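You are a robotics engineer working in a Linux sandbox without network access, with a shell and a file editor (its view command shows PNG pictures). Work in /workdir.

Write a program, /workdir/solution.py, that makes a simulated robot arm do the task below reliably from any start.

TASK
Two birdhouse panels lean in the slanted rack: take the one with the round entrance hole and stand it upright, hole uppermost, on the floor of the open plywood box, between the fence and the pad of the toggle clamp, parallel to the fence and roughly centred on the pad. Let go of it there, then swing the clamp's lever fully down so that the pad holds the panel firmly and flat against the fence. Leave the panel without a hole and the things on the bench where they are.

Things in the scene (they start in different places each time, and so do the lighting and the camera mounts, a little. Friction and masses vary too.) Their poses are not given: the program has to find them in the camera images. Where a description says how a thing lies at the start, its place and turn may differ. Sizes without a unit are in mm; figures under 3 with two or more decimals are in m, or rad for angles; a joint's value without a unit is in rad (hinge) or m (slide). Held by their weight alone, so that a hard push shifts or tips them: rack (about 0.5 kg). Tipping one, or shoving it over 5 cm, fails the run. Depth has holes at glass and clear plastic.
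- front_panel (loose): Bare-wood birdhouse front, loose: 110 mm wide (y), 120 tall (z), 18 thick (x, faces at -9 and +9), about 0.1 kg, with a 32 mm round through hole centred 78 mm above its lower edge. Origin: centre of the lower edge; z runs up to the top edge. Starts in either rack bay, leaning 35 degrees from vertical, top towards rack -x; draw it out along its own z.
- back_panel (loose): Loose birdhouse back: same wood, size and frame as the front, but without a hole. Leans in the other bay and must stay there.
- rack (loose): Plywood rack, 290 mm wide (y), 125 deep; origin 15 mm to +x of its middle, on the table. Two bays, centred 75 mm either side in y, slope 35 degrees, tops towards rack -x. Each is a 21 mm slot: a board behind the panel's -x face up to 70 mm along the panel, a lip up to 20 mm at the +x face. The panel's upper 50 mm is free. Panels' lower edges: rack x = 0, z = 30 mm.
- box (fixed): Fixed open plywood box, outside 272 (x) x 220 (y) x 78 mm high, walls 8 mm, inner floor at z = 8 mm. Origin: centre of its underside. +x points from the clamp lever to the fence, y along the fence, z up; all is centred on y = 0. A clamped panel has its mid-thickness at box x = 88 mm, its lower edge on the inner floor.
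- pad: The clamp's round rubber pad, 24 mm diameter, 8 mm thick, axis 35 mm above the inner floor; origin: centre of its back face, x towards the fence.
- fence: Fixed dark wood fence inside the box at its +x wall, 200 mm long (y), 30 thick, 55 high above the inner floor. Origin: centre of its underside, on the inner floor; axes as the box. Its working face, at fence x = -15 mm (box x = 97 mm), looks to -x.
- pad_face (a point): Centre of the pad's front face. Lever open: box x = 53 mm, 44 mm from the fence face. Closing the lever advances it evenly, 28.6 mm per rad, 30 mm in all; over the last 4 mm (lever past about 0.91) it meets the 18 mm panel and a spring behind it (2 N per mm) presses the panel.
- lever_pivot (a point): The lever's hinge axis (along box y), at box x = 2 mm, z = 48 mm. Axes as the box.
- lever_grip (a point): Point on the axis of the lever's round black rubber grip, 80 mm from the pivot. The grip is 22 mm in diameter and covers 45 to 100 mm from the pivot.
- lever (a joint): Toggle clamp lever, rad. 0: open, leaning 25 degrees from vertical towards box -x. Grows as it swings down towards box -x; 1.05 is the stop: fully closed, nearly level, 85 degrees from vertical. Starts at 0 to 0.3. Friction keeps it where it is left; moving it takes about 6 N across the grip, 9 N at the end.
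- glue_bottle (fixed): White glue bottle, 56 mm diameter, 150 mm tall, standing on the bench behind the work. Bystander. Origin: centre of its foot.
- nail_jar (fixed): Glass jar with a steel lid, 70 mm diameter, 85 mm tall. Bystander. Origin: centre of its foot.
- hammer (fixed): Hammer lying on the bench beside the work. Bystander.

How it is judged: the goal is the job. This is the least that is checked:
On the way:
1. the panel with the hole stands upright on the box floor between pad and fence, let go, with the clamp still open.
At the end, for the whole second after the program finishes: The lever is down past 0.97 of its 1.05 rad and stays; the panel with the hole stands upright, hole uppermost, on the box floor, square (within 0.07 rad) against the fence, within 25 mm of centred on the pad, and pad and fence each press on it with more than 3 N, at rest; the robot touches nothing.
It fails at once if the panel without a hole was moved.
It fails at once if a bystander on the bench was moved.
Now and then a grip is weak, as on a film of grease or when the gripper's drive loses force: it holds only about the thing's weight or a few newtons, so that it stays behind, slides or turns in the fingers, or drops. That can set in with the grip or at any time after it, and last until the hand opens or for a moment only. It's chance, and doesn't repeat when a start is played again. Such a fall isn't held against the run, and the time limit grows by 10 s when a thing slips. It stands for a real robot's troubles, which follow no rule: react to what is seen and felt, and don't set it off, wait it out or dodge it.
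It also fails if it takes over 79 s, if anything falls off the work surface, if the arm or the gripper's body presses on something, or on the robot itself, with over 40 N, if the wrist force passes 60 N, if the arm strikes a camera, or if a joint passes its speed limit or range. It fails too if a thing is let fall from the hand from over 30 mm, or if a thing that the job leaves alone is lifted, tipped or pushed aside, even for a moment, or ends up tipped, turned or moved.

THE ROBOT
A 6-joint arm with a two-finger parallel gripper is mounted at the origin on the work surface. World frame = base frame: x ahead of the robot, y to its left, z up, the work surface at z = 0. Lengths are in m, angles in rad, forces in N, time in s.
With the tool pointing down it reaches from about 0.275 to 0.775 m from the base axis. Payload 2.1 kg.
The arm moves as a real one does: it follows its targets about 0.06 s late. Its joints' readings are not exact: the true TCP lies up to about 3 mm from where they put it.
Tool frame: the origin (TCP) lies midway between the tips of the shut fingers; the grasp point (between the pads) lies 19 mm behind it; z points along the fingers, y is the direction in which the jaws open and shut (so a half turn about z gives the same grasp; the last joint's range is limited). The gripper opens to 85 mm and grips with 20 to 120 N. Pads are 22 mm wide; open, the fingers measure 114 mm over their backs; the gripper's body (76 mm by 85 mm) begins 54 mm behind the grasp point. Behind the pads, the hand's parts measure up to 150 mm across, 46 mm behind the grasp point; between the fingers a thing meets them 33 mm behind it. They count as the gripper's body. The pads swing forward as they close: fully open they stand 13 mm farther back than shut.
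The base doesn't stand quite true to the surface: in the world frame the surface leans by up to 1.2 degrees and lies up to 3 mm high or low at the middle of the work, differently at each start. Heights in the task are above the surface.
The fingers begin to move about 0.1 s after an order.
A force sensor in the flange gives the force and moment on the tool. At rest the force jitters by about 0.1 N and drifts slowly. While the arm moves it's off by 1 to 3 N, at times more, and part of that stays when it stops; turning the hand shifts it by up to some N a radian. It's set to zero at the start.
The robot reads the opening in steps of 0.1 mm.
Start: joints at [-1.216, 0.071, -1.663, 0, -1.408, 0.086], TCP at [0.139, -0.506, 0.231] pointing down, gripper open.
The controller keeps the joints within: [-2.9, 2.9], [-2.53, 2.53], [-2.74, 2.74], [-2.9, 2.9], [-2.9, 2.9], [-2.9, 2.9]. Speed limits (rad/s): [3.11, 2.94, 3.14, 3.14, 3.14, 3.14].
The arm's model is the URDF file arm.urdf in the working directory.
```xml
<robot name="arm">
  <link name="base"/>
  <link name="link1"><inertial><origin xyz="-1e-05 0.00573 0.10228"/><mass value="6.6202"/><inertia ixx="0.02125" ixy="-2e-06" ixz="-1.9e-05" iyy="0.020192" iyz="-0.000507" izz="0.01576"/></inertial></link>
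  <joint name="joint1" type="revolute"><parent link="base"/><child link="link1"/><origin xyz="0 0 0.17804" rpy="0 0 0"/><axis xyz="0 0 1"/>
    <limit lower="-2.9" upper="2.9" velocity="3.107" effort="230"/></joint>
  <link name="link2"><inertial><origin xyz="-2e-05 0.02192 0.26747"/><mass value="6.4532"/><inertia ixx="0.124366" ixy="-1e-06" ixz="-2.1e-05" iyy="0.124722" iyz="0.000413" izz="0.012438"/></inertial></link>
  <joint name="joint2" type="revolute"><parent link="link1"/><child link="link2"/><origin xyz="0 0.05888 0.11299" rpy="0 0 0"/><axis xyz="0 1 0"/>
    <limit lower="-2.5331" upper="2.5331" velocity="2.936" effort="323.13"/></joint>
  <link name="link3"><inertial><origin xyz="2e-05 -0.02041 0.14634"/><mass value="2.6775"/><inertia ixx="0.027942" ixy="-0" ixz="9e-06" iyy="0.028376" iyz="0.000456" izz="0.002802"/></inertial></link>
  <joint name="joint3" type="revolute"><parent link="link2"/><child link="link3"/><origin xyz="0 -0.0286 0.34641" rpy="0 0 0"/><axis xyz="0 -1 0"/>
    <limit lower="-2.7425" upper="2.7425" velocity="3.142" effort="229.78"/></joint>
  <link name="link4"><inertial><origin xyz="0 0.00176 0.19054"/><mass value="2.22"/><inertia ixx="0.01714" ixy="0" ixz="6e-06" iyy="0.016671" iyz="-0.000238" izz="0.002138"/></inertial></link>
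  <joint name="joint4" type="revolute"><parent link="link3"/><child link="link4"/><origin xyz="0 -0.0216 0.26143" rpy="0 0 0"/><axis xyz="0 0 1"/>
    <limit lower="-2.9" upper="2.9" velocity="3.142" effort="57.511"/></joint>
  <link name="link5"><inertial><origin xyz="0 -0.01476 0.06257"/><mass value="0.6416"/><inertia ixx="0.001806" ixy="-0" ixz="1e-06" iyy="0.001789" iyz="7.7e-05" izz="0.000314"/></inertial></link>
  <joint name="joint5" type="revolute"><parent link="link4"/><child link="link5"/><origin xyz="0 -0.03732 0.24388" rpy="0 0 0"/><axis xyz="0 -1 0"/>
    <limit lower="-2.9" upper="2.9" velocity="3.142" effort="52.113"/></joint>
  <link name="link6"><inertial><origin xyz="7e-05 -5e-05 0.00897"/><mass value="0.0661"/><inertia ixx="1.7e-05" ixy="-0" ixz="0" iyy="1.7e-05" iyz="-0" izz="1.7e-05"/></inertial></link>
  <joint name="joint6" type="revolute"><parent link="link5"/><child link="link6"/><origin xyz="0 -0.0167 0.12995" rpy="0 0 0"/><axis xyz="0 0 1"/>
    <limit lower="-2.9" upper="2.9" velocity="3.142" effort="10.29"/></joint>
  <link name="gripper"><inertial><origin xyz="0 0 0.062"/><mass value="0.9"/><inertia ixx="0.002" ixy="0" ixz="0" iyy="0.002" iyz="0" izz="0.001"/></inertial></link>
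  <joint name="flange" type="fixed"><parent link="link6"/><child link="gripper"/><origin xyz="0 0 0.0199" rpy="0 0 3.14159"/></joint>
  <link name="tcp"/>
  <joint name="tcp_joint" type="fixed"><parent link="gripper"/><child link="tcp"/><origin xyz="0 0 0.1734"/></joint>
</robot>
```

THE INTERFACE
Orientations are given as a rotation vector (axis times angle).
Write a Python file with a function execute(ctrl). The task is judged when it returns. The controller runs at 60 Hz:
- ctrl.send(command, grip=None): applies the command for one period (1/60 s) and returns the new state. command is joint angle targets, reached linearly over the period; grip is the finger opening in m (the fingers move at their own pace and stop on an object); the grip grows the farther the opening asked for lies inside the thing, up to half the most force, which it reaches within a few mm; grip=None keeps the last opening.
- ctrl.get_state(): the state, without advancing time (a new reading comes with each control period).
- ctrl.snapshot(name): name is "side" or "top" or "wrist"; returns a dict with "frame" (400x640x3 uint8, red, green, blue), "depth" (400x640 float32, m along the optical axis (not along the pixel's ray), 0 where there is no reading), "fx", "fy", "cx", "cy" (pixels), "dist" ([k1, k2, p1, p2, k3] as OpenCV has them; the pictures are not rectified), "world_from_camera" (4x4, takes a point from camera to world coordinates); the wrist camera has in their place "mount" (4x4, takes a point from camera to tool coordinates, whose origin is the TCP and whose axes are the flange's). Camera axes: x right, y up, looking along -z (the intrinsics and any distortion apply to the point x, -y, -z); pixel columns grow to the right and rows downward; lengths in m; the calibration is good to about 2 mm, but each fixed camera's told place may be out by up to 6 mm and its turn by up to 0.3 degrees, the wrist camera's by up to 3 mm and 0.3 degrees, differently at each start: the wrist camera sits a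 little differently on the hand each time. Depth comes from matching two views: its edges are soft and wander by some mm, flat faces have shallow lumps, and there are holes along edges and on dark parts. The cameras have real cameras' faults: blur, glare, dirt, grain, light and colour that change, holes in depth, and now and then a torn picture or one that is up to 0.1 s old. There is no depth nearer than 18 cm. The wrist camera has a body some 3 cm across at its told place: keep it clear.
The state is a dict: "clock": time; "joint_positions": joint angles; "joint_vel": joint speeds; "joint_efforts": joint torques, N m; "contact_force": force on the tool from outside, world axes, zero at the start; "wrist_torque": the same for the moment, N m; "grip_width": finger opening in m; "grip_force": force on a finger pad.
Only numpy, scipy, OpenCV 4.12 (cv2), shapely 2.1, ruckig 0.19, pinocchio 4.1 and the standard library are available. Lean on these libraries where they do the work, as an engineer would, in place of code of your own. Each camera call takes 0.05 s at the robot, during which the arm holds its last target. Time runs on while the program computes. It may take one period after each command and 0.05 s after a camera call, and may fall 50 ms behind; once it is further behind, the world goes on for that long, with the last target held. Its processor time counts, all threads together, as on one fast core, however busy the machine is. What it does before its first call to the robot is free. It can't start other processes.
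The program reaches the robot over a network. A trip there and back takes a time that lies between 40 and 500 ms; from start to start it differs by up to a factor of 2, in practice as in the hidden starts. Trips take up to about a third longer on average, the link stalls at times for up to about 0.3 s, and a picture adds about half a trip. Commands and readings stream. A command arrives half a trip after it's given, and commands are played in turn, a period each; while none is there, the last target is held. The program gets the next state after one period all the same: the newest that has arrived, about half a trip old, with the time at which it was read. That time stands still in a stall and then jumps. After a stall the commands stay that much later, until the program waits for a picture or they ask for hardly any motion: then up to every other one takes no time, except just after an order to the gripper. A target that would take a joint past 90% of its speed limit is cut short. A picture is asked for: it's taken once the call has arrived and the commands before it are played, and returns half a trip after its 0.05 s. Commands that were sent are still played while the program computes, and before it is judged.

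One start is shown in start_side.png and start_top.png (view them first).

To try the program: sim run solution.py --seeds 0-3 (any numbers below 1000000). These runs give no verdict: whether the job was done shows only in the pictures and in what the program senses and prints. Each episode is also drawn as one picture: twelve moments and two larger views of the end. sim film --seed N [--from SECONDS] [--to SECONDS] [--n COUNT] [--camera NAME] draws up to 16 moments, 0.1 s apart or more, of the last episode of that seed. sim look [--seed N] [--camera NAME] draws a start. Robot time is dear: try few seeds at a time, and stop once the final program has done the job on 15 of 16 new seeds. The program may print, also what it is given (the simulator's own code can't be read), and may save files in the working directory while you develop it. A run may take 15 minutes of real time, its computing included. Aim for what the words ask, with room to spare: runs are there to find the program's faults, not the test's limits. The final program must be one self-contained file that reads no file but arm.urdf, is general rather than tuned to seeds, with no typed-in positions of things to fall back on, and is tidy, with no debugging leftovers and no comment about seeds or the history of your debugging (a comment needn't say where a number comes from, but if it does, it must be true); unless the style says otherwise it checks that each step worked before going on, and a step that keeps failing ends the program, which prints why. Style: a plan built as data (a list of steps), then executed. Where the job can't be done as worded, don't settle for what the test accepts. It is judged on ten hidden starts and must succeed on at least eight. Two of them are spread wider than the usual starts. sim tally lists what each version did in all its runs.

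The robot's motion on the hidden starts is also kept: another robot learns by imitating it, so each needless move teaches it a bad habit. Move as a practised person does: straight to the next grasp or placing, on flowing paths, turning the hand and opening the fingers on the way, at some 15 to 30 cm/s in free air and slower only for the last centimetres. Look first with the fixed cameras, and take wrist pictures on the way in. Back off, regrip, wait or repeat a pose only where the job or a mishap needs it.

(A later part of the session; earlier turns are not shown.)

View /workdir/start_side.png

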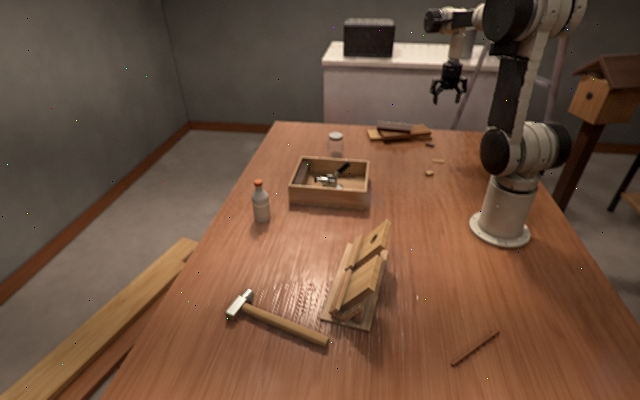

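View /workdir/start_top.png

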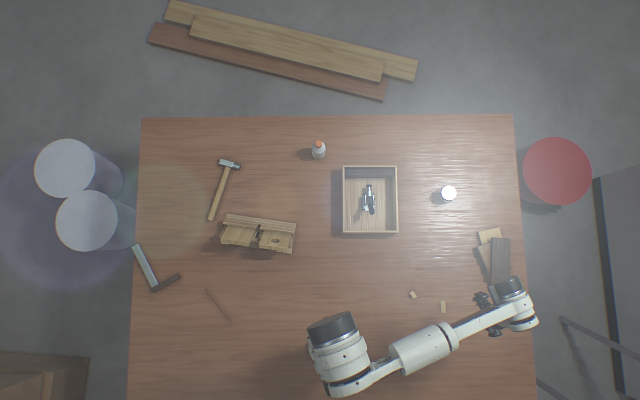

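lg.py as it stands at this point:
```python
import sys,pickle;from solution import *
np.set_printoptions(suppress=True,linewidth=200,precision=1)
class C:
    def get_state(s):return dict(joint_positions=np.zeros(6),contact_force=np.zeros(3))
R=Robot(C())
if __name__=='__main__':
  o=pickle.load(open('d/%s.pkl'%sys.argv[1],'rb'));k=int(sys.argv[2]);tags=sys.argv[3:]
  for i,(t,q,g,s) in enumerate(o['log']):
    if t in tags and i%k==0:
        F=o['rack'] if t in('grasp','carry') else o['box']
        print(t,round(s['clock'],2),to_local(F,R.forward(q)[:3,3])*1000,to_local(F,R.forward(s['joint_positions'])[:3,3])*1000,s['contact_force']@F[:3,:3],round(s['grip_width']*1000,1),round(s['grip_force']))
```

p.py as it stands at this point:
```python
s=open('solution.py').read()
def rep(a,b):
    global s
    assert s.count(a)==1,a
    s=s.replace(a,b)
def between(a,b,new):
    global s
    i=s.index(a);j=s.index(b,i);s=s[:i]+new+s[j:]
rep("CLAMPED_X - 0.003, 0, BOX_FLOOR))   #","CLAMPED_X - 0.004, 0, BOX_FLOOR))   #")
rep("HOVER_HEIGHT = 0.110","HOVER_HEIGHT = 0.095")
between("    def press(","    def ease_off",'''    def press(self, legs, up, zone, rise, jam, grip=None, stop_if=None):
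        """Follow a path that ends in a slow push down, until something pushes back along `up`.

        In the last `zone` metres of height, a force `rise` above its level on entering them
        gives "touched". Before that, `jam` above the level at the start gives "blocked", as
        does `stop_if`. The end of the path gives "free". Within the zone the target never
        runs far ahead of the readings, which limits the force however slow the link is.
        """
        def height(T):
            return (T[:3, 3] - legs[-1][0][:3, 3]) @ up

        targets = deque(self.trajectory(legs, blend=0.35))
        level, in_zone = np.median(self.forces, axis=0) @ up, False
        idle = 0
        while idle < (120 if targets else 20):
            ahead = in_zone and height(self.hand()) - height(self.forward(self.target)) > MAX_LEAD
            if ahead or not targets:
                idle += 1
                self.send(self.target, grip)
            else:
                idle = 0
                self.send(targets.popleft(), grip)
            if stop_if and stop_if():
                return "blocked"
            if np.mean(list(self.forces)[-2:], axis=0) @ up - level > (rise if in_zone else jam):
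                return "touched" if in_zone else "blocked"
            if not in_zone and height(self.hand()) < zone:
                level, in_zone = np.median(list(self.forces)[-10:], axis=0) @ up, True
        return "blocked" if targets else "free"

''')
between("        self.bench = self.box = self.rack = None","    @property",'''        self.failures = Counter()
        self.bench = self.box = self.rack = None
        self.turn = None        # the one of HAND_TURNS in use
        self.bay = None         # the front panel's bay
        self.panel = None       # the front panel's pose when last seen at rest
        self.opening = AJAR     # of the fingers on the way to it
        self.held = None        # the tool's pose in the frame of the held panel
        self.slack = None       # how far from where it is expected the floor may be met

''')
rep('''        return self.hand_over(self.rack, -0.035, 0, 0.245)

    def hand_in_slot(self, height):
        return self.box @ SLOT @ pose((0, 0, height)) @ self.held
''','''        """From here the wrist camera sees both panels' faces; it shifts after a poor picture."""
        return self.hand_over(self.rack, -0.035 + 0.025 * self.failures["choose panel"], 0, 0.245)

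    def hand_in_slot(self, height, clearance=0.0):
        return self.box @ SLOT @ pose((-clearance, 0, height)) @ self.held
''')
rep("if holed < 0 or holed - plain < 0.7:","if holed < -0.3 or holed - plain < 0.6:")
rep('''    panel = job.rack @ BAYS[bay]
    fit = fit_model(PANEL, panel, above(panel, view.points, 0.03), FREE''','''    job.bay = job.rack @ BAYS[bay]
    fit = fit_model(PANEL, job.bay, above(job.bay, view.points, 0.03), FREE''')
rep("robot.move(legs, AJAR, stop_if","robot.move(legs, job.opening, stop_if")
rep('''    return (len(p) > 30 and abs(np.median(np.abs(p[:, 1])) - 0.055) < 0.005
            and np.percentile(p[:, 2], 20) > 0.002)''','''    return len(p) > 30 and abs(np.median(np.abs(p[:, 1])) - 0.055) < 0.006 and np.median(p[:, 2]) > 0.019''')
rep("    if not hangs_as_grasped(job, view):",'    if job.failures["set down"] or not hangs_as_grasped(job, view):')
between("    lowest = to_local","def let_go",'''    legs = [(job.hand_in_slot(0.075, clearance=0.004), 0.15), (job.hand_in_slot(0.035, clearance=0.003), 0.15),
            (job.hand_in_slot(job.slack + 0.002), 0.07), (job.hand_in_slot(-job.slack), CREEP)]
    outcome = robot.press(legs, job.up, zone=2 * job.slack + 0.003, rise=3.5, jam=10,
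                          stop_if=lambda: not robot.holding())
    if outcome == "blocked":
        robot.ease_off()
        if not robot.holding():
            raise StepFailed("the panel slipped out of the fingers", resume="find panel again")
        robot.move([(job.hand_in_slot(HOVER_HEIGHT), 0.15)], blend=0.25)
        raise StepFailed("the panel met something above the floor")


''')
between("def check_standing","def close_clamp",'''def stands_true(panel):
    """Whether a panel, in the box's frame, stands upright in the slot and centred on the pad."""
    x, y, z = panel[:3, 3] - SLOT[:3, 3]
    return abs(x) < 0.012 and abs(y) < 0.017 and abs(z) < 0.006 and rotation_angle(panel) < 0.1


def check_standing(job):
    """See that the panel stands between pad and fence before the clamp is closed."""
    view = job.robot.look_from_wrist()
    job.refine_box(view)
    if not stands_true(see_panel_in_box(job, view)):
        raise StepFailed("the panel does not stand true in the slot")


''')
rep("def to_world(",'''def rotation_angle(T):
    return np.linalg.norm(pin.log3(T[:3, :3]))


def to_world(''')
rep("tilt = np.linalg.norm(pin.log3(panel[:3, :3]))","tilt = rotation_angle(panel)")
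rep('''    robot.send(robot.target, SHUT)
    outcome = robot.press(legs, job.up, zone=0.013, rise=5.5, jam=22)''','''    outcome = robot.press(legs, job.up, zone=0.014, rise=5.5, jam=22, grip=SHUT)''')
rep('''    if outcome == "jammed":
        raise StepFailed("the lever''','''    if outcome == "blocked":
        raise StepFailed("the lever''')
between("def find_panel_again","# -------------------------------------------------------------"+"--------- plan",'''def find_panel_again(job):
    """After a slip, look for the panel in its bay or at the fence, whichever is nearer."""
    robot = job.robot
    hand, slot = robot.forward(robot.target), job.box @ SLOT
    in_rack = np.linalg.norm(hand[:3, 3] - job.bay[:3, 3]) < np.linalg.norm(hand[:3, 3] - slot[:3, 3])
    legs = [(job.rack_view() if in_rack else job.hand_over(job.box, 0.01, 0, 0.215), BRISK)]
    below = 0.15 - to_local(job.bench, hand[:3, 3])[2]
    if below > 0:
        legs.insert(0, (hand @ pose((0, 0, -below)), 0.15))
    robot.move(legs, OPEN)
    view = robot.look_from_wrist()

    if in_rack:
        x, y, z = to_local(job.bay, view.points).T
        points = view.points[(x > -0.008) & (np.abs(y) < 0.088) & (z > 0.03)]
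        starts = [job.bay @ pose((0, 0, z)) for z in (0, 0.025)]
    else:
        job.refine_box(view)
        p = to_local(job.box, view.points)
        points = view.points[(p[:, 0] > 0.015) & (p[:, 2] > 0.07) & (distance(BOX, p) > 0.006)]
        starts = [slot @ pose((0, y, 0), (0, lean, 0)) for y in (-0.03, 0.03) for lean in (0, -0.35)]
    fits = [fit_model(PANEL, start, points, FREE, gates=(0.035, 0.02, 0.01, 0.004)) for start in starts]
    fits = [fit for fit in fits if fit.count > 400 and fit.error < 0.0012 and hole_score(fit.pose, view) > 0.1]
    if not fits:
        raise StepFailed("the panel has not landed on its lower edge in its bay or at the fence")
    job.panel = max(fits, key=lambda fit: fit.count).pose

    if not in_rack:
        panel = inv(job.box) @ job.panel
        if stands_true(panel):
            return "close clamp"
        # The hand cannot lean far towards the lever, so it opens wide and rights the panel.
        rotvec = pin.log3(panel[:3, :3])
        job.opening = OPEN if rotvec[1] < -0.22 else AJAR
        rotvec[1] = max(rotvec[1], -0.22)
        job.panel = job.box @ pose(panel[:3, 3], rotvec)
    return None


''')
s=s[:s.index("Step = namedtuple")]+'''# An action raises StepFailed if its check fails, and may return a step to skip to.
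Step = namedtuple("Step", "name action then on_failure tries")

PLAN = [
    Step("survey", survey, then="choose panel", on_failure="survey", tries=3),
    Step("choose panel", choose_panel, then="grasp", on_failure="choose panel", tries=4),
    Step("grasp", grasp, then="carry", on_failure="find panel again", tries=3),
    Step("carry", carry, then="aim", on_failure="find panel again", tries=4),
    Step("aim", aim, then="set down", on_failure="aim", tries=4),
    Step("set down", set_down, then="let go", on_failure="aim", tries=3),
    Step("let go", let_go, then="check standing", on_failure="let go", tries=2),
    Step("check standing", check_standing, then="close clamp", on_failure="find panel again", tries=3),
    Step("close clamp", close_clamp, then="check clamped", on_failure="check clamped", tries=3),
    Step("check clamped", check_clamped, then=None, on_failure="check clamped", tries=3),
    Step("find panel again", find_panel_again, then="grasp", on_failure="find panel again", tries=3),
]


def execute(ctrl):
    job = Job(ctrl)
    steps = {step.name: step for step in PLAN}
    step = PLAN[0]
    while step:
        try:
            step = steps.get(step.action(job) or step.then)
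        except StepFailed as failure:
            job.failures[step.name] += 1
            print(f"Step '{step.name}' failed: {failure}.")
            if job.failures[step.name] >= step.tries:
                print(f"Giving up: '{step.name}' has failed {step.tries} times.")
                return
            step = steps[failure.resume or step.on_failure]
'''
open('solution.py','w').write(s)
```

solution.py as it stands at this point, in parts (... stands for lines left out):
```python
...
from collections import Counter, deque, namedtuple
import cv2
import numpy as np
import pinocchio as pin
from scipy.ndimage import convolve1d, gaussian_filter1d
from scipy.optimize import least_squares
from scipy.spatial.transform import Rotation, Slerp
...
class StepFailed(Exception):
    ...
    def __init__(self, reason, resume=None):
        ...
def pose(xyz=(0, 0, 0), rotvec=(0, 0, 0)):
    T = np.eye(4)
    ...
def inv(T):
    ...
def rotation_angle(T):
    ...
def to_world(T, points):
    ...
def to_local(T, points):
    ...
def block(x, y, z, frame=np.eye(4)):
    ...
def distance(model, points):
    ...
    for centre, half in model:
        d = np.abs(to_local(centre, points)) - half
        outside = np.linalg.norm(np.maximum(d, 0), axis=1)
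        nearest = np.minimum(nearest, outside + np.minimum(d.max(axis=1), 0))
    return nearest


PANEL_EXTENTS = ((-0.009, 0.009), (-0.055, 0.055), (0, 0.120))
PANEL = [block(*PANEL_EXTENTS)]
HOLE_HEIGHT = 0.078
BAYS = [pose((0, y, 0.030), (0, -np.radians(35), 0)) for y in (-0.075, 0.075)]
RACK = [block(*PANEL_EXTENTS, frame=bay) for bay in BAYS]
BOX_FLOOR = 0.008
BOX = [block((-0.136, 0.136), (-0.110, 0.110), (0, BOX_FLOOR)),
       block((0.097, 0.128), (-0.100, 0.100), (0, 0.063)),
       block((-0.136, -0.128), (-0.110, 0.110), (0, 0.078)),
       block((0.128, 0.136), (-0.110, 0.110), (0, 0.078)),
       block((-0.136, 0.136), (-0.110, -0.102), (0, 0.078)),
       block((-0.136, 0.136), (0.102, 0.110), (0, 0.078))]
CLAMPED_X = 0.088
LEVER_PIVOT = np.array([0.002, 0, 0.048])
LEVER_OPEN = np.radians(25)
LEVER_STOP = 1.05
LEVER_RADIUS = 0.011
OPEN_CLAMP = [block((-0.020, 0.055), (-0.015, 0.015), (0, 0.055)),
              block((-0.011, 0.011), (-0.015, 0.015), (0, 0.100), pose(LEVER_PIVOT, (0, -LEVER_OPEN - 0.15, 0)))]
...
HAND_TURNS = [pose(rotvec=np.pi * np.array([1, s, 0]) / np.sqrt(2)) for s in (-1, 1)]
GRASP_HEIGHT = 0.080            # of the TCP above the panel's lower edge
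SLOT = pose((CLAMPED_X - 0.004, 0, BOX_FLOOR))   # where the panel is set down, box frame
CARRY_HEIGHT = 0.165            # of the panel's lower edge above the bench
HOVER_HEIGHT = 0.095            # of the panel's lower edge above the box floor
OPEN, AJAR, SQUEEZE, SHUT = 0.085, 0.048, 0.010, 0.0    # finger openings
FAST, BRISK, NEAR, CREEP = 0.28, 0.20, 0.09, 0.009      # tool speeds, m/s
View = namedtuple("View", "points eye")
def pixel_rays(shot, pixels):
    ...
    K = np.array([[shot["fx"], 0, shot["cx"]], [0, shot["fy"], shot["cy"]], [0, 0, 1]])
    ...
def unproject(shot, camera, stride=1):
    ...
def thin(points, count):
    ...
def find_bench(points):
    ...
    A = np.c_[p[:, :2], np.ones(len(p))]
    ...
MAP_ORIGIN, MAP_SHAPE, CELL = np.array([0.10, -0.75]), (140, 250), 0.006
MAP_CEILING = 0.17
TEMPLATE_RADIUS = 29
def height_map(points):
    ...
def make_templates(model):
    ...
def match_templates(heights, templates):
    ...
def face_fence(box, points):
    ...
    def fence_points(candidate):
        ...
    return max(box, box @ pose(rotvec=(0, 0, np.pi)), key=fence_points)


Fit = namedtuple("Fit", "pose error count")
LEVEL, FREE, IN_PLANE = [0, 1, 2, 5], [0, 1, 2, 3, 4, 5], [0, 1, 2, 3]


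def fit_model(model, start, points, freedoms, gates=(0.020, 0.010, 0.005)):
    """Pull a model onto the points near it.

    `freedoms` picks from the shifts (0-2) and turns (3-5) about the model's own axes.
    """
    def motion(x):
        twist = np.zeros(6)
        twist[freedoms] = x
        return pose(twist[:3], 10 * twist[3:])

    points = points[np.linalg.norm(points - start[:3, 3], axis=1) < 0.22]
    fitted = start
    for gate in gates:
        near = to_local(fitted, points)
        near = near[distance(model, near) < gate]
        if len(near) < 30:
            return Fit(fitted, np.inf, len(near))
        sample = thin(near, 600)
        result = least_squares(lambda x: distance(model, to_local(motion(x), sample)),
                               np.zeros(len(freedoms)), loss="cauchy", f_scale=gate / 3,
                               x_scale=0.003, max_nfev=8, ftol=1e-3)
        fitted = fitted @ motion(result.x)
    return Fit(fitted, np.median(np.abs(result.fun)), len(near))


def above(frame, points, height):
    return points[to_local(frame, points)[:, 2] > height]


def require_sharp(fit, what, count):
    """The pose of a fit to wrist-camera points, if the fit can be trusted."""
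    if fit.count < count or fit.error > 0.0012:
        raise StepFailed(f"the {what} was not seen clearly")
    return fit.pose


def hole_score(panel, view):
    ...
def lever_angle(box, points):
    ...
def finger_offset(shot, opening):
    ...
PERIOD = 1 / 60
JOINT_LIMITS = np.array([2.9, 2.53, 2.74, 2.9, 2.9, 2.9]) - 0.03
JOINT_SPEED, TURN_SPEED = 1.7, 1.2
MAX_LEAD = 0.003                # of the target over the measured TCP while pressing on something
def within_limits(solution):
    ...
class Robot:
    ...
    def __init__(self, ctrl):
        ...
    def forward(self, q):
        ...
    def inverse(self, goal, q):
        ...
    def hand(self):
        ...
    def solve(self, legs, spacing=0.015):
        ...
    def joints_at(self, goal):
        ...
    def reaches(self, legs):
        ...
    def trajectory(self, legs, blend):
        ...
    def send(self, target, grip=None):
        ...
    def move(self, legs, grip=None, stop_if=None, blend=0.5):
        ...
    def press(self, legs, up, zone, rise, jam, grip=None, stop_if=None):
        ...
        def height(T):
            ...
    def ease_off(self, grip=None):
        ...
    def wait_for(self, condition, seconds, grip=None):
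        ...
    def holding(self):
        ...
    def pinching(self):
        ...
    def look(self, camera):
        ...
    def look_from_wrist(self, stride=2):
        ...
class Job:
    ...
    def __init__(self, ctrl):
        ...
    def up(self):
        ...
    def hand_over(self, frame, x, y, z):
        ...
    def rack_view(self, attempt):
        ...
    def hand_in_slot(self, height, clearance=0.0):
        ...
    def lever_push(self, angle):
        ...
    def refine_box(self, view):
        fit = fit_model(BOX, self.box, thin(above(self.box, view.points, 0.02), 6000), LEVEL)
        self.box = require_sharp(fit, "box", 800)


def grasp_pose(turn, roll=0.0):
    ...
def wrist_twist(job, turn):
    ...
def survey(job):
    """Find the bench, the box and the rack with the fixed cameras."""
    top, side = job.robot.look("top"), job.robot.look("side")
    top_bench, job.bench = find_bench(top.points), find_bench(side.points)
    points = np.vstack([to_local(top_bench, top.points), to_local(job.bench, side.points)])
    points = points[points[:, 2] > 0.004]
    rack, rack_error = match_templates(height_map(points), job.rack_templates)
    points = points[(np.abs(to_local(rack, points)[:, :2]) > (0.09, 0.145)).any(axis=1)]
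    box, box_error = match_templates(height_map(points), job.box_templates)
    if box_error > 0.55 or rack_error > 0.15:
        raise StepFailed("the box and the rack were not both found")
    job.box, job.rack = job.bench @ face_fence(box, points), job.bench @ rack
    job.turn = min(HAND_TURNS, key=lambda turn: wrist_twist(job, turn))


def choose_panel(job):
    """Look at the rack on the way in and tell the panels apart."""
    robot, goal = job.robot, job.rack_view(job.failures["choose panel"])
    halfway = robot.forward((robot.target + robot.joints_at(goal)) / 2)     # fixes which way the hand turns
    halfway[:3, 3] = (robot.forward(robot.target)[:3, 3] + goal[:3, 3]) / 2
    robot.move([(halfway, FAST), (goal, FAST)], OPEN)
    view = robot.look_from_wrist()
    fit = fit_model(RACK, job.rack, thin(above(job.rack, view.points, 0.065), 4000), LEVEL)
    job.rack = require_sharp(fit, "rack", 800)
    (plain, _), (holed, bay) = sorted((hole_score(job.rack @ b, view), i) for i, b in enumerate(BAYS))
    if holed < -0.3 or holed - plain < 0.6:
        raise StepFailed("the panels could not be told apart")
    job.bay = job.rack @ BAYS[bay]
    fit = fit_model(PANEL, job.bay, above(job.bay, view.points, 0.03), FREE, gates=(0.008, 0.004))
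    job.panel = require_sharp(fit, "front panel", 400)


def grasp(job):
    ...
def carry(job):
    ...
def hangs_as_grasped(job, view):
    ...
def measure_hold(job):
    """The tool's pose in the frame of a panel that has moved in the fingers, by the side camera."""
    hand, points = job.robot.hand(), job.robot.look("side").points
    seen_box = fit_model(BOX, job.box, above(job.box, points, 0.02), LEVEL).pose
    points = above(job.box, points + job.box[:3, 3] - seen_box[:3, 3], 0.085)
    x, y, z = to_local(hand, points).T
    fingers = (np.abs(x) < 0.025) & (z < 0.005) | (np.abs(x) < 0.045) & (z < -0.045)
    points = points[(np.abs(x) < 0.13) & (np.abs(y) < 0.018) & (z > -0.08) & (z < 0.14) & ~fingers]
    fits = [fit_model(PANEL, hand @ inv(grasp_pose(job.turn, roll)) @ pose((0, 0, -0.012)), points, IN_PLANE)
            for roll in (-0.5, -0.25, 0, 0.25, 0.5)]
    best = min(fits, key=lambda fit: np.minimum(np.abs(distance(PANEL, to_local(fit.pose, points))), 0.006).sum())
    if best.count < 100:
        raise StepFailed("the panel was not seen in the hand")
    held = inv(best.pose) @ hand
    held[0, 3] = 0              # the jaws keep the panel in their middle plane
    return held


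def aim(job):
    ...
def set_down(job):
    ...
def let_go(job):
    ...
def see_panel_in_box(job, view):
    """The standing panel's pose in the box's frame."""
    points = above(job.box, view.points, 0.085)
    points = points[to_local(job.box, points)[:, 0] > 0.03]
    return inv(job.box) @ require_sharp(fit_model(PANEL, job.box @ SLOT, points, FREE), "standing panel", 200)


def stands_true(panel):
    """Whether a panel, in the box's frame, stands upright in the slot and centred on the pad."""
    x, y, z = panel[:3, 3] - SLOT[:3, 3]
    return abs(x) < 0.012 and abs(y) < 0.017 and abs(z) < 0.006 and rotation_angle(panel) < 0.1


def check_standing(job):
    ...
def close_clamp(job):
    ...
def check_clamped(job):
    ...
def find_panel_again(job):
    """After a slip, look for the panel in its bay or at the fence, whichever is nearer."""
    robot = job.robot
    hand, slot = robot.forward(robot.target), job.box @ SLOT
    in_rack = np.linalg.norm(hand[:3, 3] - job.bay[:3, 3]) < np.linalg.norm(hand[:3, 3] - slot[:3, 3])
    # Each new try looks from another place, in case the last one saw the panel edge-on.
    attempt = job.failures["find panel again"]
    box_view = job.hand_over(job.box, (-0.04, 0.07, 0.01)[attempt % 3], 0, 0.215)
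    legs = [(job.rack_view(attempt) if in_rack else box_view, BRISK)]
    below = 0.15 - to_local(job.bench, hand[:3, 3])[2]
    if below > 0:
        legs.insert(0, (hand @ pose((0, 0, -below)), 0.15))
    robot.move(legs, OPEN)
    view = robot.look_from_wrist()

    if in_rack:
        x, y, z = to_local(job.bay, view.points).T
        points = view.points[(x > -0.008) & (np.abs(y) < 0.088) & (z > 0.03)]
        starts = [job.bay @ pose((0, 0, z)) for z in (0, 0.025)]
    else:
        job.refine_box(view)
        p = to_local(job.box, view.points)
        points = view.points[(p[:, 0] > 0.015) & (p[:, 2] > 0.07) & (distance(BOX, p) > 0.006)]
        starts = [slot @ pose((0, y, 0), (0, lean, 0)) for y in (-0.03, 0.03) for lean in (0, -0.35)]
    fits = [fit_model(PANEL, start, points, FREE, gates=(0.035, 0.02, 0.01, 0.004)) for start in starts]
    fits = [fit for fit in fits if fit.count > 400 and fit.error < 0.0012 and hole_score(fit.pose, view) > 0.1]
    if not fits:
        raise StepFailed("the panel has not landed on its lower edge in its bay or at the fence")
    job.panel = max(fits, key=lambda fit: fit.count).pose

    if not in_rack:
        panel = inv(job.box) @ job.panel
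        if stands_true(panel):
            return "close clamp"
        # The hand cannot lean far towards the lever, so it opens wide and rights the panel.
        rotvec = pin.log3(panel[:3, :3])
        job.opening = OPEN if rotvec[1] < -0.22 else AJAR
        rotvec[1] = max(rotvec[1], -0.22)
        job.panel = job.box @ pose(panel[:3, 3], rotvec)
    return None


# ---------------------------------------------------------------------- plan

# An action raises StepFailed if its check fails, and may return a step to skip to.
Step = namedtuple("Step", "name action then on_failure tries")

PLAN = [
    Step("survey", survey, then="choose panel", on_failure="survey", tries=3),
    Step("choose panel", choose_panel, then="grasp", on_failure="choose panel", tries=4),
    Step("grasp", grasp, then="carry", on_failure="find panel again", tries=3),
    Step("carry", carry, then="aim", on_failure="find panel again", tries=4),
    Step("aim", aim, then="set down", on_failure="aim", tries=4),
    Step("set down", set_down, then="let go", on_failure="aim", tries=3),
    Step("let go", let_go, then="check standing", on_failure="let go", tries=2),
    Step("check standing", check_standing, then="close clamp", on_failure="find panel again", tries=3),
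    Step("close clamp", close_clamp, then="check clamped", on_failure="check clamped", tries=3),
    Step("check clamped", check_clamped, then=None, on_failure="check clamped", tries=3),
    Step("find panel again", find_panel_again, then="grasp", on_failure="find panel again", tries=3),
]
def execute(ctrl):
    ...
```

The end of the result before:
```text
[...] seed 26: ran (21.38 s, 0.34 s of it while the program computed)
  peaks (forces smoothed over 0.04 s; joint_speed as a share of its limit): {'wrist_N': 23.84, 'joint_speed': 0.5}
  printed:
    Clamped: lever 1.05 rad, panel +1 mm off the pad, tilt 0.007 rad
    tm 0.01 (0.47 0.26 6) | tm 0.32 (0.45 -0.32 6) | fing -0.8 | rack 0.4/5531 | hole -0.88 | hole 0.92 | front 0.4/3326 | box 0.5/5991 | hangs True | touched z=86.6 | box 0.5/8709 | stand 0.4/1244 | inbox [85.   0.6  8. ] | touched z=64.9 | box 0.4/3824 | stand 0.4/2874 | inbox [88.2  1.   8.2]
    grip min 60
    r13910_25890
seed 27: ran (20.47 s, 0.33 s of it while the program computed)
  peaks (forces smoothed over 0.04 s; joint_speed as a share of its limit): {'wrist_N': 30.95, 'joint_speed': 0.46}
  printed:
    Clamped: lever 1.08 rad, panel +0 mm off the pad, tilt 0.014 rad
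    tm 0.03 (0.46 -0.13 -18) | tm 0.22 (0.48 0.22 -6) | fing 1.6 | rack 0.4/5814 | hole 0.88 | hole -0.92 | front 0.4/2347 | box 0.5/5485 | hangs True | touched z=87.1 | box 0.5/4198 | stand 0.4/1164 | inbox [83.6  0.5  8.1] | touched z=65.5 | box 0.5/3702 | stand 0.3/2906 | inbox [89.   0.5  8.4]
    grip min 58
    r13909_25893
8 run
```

```bash
cd /workdir; cat > t6.py <<'E'
from lg import *
o=pickle.load(open('d/r13899_25783.pkl','rb'));r=[]
for t,n,s,st in o['shots'][:5]:
    h=cv2.applyColorMap(np.clip((s['depth']-.17)/.3*255 if n=='wrist' else (s['depth']-.7)*200,0,255).astype(np.uint8),cv2.COLORMAP_TURBO);h[s['depth']==0]=0
    r.append(np.vstack([s['frame'][...,::-1],h]))
    if n=='wrist':
        v=unproject(s,R.forward(st['joint_positions'])@np.array(s['mount']),2)
        for g in((.02,),(.02,.01),(.02,.01,.005)):
            f=fit_model(RACK,o['rack'],thin(above(o['rack'],v.points,.065),4000),LEVEL,g);print((inv(o['rack'])@f.pose)[:3,3]*1000,rotation_angle(inv(o['rack'])@f.pose),f.error,f.count)
cv2.imwrite('a.png',np.hstack([r[0],r[2],r[4]]))
E
python3 t6.py
```

View /workdir/a.png

```text
[ -4.1 -22.8  -5.9] 0.04304881930598067 0.000444065686404033 4668
[ -4.1 -23.6  -5.8] 0.04257718607582998 0.00043454646296208887 4661
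[ -4.1 -25.   -5.9] 0.04309944285529103 0.00040896191292521915 4540
[ -3.8 -22.3  -5.3] 0.04398330009174032 0.000453366433158256 4797
[ -3.8 -23.   -5.3] 0.0439266212157884 0.00046523104133333777 4781
[ -3.8 -24.2  -5.4] 0.044544570046900635 0.00045145926731652956 4670
[ -3.9 -21.5  -5.6] 0.043702627846474745 0.000483381210608827 4999
[ -4.  -22.5  -5.5] 0.04360066193854432 0.00047786814393722954 4983
[ -4.  -23.4  -5.6] 0.04320165445595607 0.000512200155687096 4884
```

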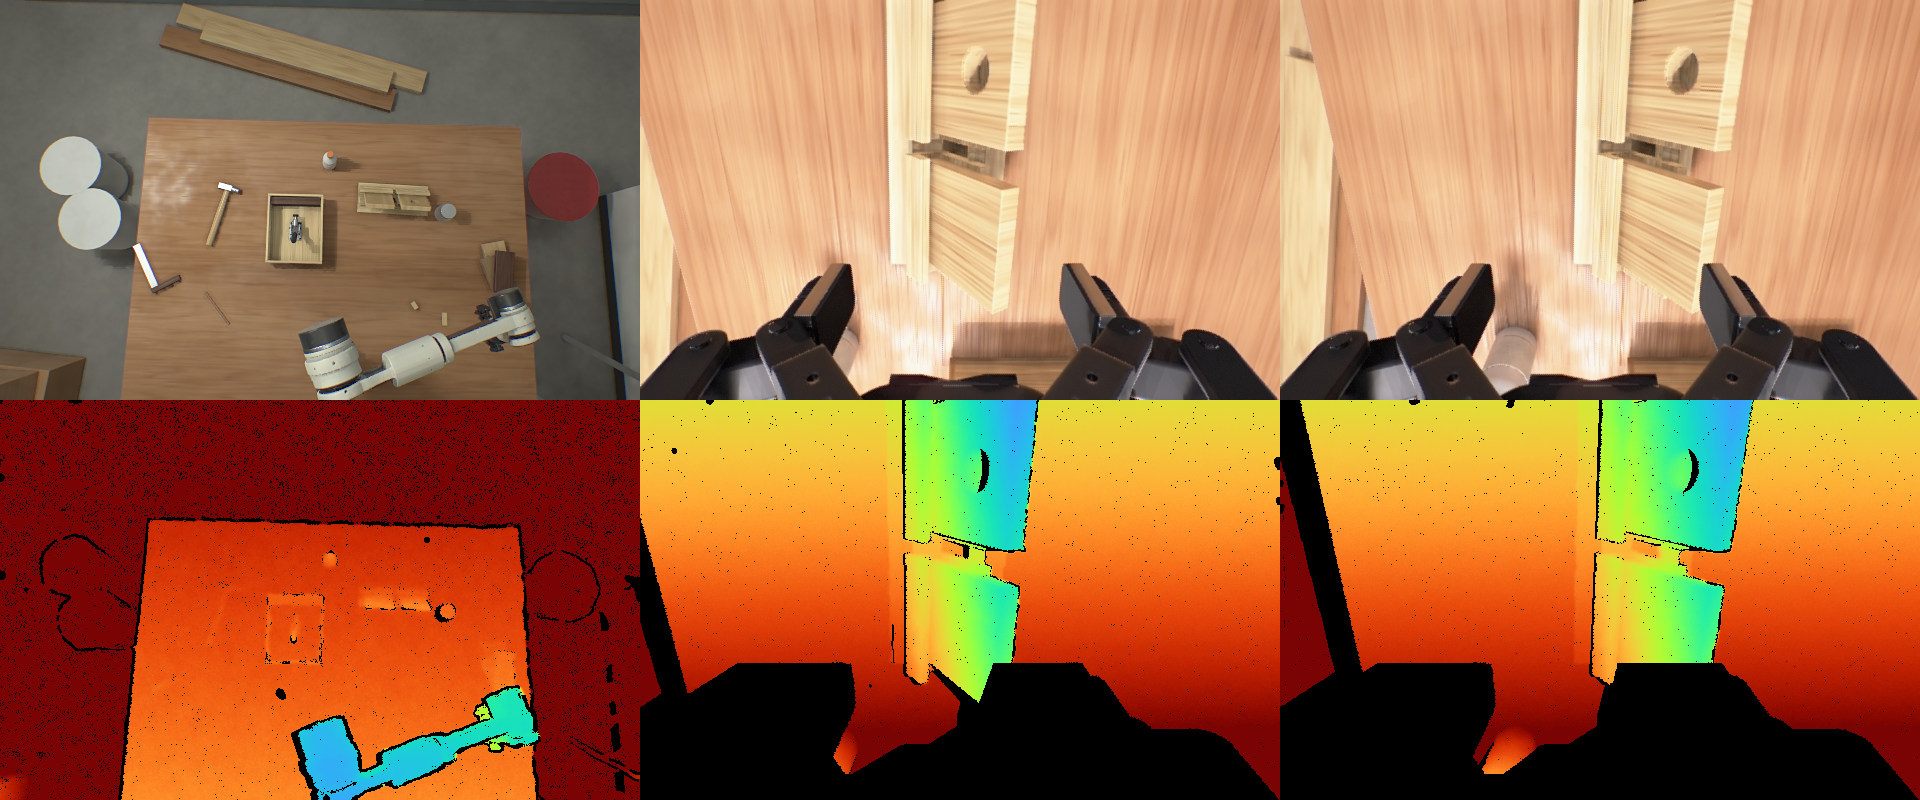

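```bash
cd /workdir; cat > t6.py <<'E'
from lg import *
o=pickle.load(open('d/r13899_25783.pkl','rb'));r=[]
for t,n,s,st in o['shots'][2:]:
        v=unproject(s,R.forward(st['joint_positions'])@pose((0,.0027,0))@np.array(s['mount']),2)
        for g in((.02,),(.02,.01),(.02,.01,.005)):
            f=fit_model(RACK,o['rack'],thin(above(o['rack'],v.points,.065),4000),LEVEL,g);print((inv(o['rack'])@f.pose)[:3,3]*1000,rotation_angle(inv(o['rack'])@f.pose),f.error,f.count)
E
python3 t6.py
```

```text
[ -2.7 -17.    2.2] 0.07574467912399553 0.0029206171427724947 4657
[ -2.6 -17.5   2.1] 0.07945747272875396 0.0026104068914107564 4450
[ -2.2 -18.    2.1] 0.07919653526135932 0.0023819242451174265 4099
[ -2.9 -16.8   2.3] 0.08457153529587724 0.0029162647060369746 4788
[ -3.2 -16.9   3.1] 0.08845531503610683 0.0025864435036464734 4541
[ -3.5 -17.5   4. ] 0.08772649687072535 0.00246627486256029 4213
[ -2.3 -16.1   1.6] 0.08412595136444148 0.0026175087155343385 4991
[ -2.9 -16.3   2.1] 0.08977933840226847 0.0024904238966211283 4734
[ -2.6 -16.7   1.8] 0.08938944313653605 0.002342543525734691 4415
[ -3.7 -16.    3.4] 0.09046534539963635 0.0025603784080992413 5332
[ -2.8 -16.2   2. ] 0.09080514139831983 0.0023447912698645115 5056
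[ -2.4 -16.7   1.5] 0.09092815245990593 0.002233841981047549 4741
```

```bash
cd /workdir; cat > p7.py <<'E'
exec(open('p.py').read().split('rep("CLAMPED_X - 0.003')[0])
rep('''PANEL_EXTENTS = (''','''def distance_seen(model, points, eye):
    """Distance of points from those faces of a model that are turned towards `eye`."""
    nearest = np.full(len(points), np.inf)
    for centre, half in model:
        p, e = to_local(centre, points), to_local(centre, eye)
        beyond = np.maximum(np.abs(p) - half, 0) ** 2
        total = beyond.sum(axis=1)
        for axis in np.flatnonzero(np.abs(e) > half):
            across = p[:, axis] - np.copysign(half[axis], e[axis])
            nearest = np.minimum(nearest, total - beyond[:, axis] + across ** 2)
    return np.sqrt(np.minimum(nearest, 1.0))


PANEL_EXTENTS = (''')
between("def fit_model","def require_sharp",'''def fit_model(model, start, view, freedoms, gates=(0.030, 0.012, 0.005)):
    """Pull a model onto the points near it, within ever narrower gates.

    `freedoms` picks from the shifts (0-2) and turns (3-5) about the model's own axes.
    """
    def motion(x):
        twist = np.zeros(6)
        twist[freedoms] = x
        return pose(twist[:3], 10 * twist[3:])

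    def misfit(T, points):
        return distance_seen(model, to_local(T, points), to_local(T, view.eye))

    points = thin(view.points[np.linalg.norm(view.points - start[:3, 3], axis=1) < 0.22], 4000)
    fitted = start
    for gate in gates:
        near = points[misfit(fitted, points) < gate]
        if len(near) < 30:
            return Fit(fitted, np.inf, len(near))
        sample = thin(near, 500)
        result = least_squares(lambda x: misfit(fitted @ motion(x), sample), np.zeros(len(freedoms)),
                               loss="cauchy", f_scale=gate / 3, x_scale=gate / 3, max_nfev=8, ftol=1e-3)
        fitted = fitted @ motion(result.x)
    return Fit(fitted, np.median(result.fun), len(near))


def part(view, mask):
    return View(view.points[mask], view.eye)


def above(frame, view, height):
    return part(view, to_local(frame, view.points)[:, 2] > height)


''')
rep("thin(above(self.box, view.points, 0.02), 6000)","above(self.box, view, 0.02)")
rep("thin(above(job.rack, view.points, 0.065), 4000)","above(job.rack, view, 0.065)")
rep("above(job.bay, view.points, 0.03)","above(job.bay, view, 0.03)")
between('    hand, points = job.robot.hand()',"    if best.count < 100",'''    hand, view = job.robot.hand(), job.robot.look("side")
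    seen_box = fit_model(BOX, job.box, above(job.box, view, 0.02), LEVEL).pose
    view = above(job.box, View(view.points + job.box[:3, 3] - seen_box[:3, 3], view.eye), 0.085)
    x, y, z = to_local(hand, view.points).T
    fingers = (np.abs(x) < 0.025) & (z < 0.005) | (np.abs(x) < 0.045) & (z < -0.045)
    view = part(view, (np.abs(x) < 0.13) & (np.abs(y) < 0.018) & (z > -0.08) & (z < 0.14) & ~fingers)

    def spread(fit):
        return np.minimum(np.abs(distance(PANEL, to_local(fit.pose, view.points))), 0.006).sum()

    starts = [hand @ inv(grasp_pose(job.turn, roll)) @ pose((0, 0, -0.012)) for roll in (-0.5, -0.25, 0, 0.25, 0.5)]
    best = min((fit_model(PANEL, start, view, IN_PLANE) for start in starts), key=spread)
''')
between("    points = above(job.box, view.points, 0.085)","def stands_true",'''    x, _, z = to_local(job.box, view.points).T
    fit = fit_model(PANEL, job.box @ SLOT, part(view, (x > 0.03) & (z > 0.085)), FREE)
    return inv(job.box) @ require_sharp(fit, "standing panel", 200)


''')
rep("points = view.points[(x > -0.008) & (np.abs(y) < 0.088) & (z > 0.03)]","loose = part(view, (x > -0.008) & (np.abs(y) < 0.088) & (z > 0.03))")
rep("points = view.points[(p[:, 0] > 0.015) & (p[:, 2] > 0.07) & (distance(BOX, p) > 0.006)]","loose = part(view, (p[:, 0] > 0.015) & (p[:, 2] > 0.07) & (distance(BOX, p) > 0.006))")
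rep("fit_model(PANEL, start, points, FREE, gates=(0.035","fit_model(PANEL, start, loose, FREE, gates=(0.035")
between("    points = np.vstack([to_local(top_bench","    points = points[(np.abs(to_local(rack",'''    from_top, from_side = to_local(top_bench, top.points), to_local(job.bench, side.points)
    rack, rack_error = match_templates(height_map(from_top), job.rack_templates)
    points = np.vstack([from_top, from_side])
    points = points[points[:, 2] > 0.004]
''')
rep("rack_error > 0.15","rack_error > 0.25")
open('solution.py','w').write(s)
E
python3 p7.py; cat > t7.py <<'E'
from lg import *
import glob,time,types
rng=np.random.default_rng(0);tr=make_templates(RACK)
for f in sorted(glob.glob('d/r*.pkl')):
    o=pickle.load(open(f,'rb'));out=[f[-14:-4]]
    def V(tag,k=2):
        x=[x for x in o['shots'] if x[0]==tag and x[1]=='wrist']
        return x and unproject(x[0][2],R.forward(x[0][3]['joint_positions'])@np.array(x[0][2]['mount']),k)
    for tag,M,T,h in(('choose panel',RACK,o['rack'],.065),('aim',BOX,o['box'],.02)):
        v=V(tag)
        if not v:continue
        t=time.time();F=fit_model(M,T,above(T,v,h),LEVEL);t=time.time()-t;bad=0;w=0
        for i in range(12):
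            S=F.pose@pose(rng.uniform(-1,1,3)*[.015,.025,.008],(0,0,rng.uniform(-.1,.1)))
            G=fit_model(M,S,above(S,v,h),LEVEL);e=np.linalg.norm(G.pose[:3,3]-F.pose[:3,3]);bad+=G.error>.0012;w=max(w,e*(G.error<=.0012))
        out+=['%s %.1f n%d bad%d worst%.1f %dms'%(tag[:3],F.error*1e3,F.count,bad,w*1e3,t*1e3)]
        if M is RACK:
            s=o['shots'][0][2];p=unproject(s,np.array(s['world_from_camera'])).points;b=find_bench(p);C,e=match_templates(height_map(to_local(b,p)),tr)
            out+=[round(e,2),(inv(F.pose)@o['bench']@C)[:3,3]*1000]
    sd=[x for x in o['shots'] if x[0]=='aim' and x[1]=='side']
    if sd:
        s=sd[0][2];j=types.SimpleNamespace(box=o['box'],turn=o['turn'],robot=types.SimpleNamespace(hand=lambda:R.forward(sd[0][3]['joint_positions']),look=lambda n:unproject(s,np.array(s['world_from_camera']))))
        h=measure_hold(j);out+=['HELD',h[:3,3]*1000,round(np.arctan2(h[1,2],-h[2,2]),2)]
    print(*out)
E
OMP_NUM_THREADS=1 python3 t7.py
```

```text
13231_7337 cho 0.4 n5166 bad0 worst0.1 12ms 0.03 [5.7 3.  2.1] aim 0.5 n4069 bad0 worst0.1 16ms
13231_7338 cho 0.4 n5225 bad0 worst0.3 9ms 0.07 [ 9.2 -0.   0.6] aim 0.5 n3791 bad0 worst0.2 17ms
13232_7340 cho 0.4 n5251 bad0 worst0.2 8ms 0.06 [ 7.8  2.2 -1. ] aim 0.5 n3947 bad0 worst0.2 16ms
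13233_7336 cho 0.4 n5199 bad0 worst0.5 9ms 0.05 [15.5  0.8 -0. ] aim 0.5 n3760 bad0 worst0.2 16ms
13247_8302 cho 0.4 n5388 bad0 worst0.3 11ms 0.09 [17.4 10.7 -2.7] aim 0.5 n4041 bad0 worst0.2 18ms
13248_8299 cho 0.4 n4730 bad0 worst4.2 9ms 0.06 [ 8.9 -6.   0.2] aim 0.5 n4064 bad0 worst0.2 16ms
3524_12276 cho 0.5 n5316 bad0 worst0.3 9ms 0.04 [ 8.8 -2.2  1.9] aim 0.6 n4391 bad0 worst0.2 18ms
3540_13129 cho 0.5 n5542 bad0 worst0.5 9ms 0.08 [ 10.7  13.  -10. ] aim 0.6 n4127 bad0 worst0.2 15ms
3551_13980 cho 0.4 n5102 bad0 worst0.3 9ms 0.05 [ 5.6  8.4 -1.4] aim 0.5 n4240 bad0 worst0.4 16ms
3569_14730 cho 0.4 n5160 bad0 worst0.2 9ms 0.08 [-3.5 -1.6  3.2] aim 0.6 n4252 bad0 worst0.3 17ms HELD [ 0.   1.5 97.8] 0.26
3586_15631 cho 0.4 n5204 bad0 worst0.2 10ms 0.05 [ 6.3 17.4  0.5] aim 0.6 n4253 bad0 worst0.2 16ms HELD [ 0.  -7.1 85.8] -0.24
3609_16536 cho 0.5 n5278 bad0 worst0.3 9ms 0.07 [11.8 19.6 -0.1] aim 0.6 n4205 bad0 worst0.2 17ms HELD [  0.   -3.4 104.5] 0.02
3621_17554 cho 0.4 n4784 bad0 worst0.3 9ms 0.04 [2.6 0.6 1.6] aim 0.5 n4243 bad0 worst0.2 17ms
3636_18304 cho 0.4 n5341 bad0 worst0.3 10ms 0.05 [ 1.9  0.5 -5.1] aim 0.5 n2950 bad0 worst0.2 17ms
3760_19857 cho 0.5 n5306 bad0 worst0.3 10ms 0.04 [ 8.8 -2.   1.8] aim 0.6 n4384 bad0 worst0.2 17ms
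3782_20623 cho 0.5 n5554 bad0 worst0.3 9ms 0.08 [ 10.8  12.7 -10.2] aim 0.6 n4102 bad0 worst0.3 16ms
3800_21446 cho 0.4 n5077 bad0 worst0.4 8ms 0.05 [ 5.5  8.1 -1.3] aim 0.5 n4246 bad0 worst0.2 18ms HELD [  0.    2.7 126.7] -0.04
3813_22210 cho 0.4 n4739 bad0 worst2.6 9ms 0.05 [-3.8 -2.7  0.1] aim 0.5 n3965 bad0 worst0.2 17ms
3836_22961 cho 0.4 n5341 bad0 worst0.2 10ms 0.05 [ 1.9  0.5 -5.1] aim 0.5 n2938 bad0 worst0.3 17ms
3874_23751 cho 0.4 n4639 bad0 worst2.9 9ms 0.05 [-3.9 -0.1  0.3] aim 0.5 n4170 bad0 worst0.2 16ms HELD [ 0.  -1.1 93.6] 0.0
3891_24572 cho 0.4 n4423 bad0 worst0.4 8ms 0.05 [-1.5 -1.8  0.6] aim 0.5 n4122 bad0 worst0.2 17ms
3891_24574 cho 0.4 n5046 bad0 worst0.6 8ms 0.05 [12.3  7.4  0.9] aim 0.5 n4159 bad0 worst0.3 16ms
3893_24573 cho 0.4 n5512 bad0 worst0.2 10ms 0.04 [11.8 11.2 -8.3] aim 0.6 n4217 bad0 worst0.2 17ms
3893_24576 cho 0.4 n5453 bad0 worst0.4 9ms 0.05 [ 8.3 -1.  -5.8] aim 0.6 n4553 bad0 worst0.2 16ms
3899_25783 cho 0.4 n4429 bad0 worst0.8 11ms 0.09 [ 3.1 24.9  5.9]
3907_25786 cho 0.4 n5165 bad0 worst0.4 10ms 0.05 [ 5.6 -1.5  1.3] aim 0.5 n4304 bad0 worst0.1 17ms
3909_25893 cho 0.4 n5499 bad0 worst3.4 10ms 0.05 [ 5.5 -0.9 -4.1] aim 0.5 n4595 bad0 worst0.2 17ms
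3910_25890 cho 0.4 n5173 bad0 worst0.3 9ms 0.04 [-0.1  8.9 -4.2] aim 0.6 n4337 bad0 worst0.2 17ms
```

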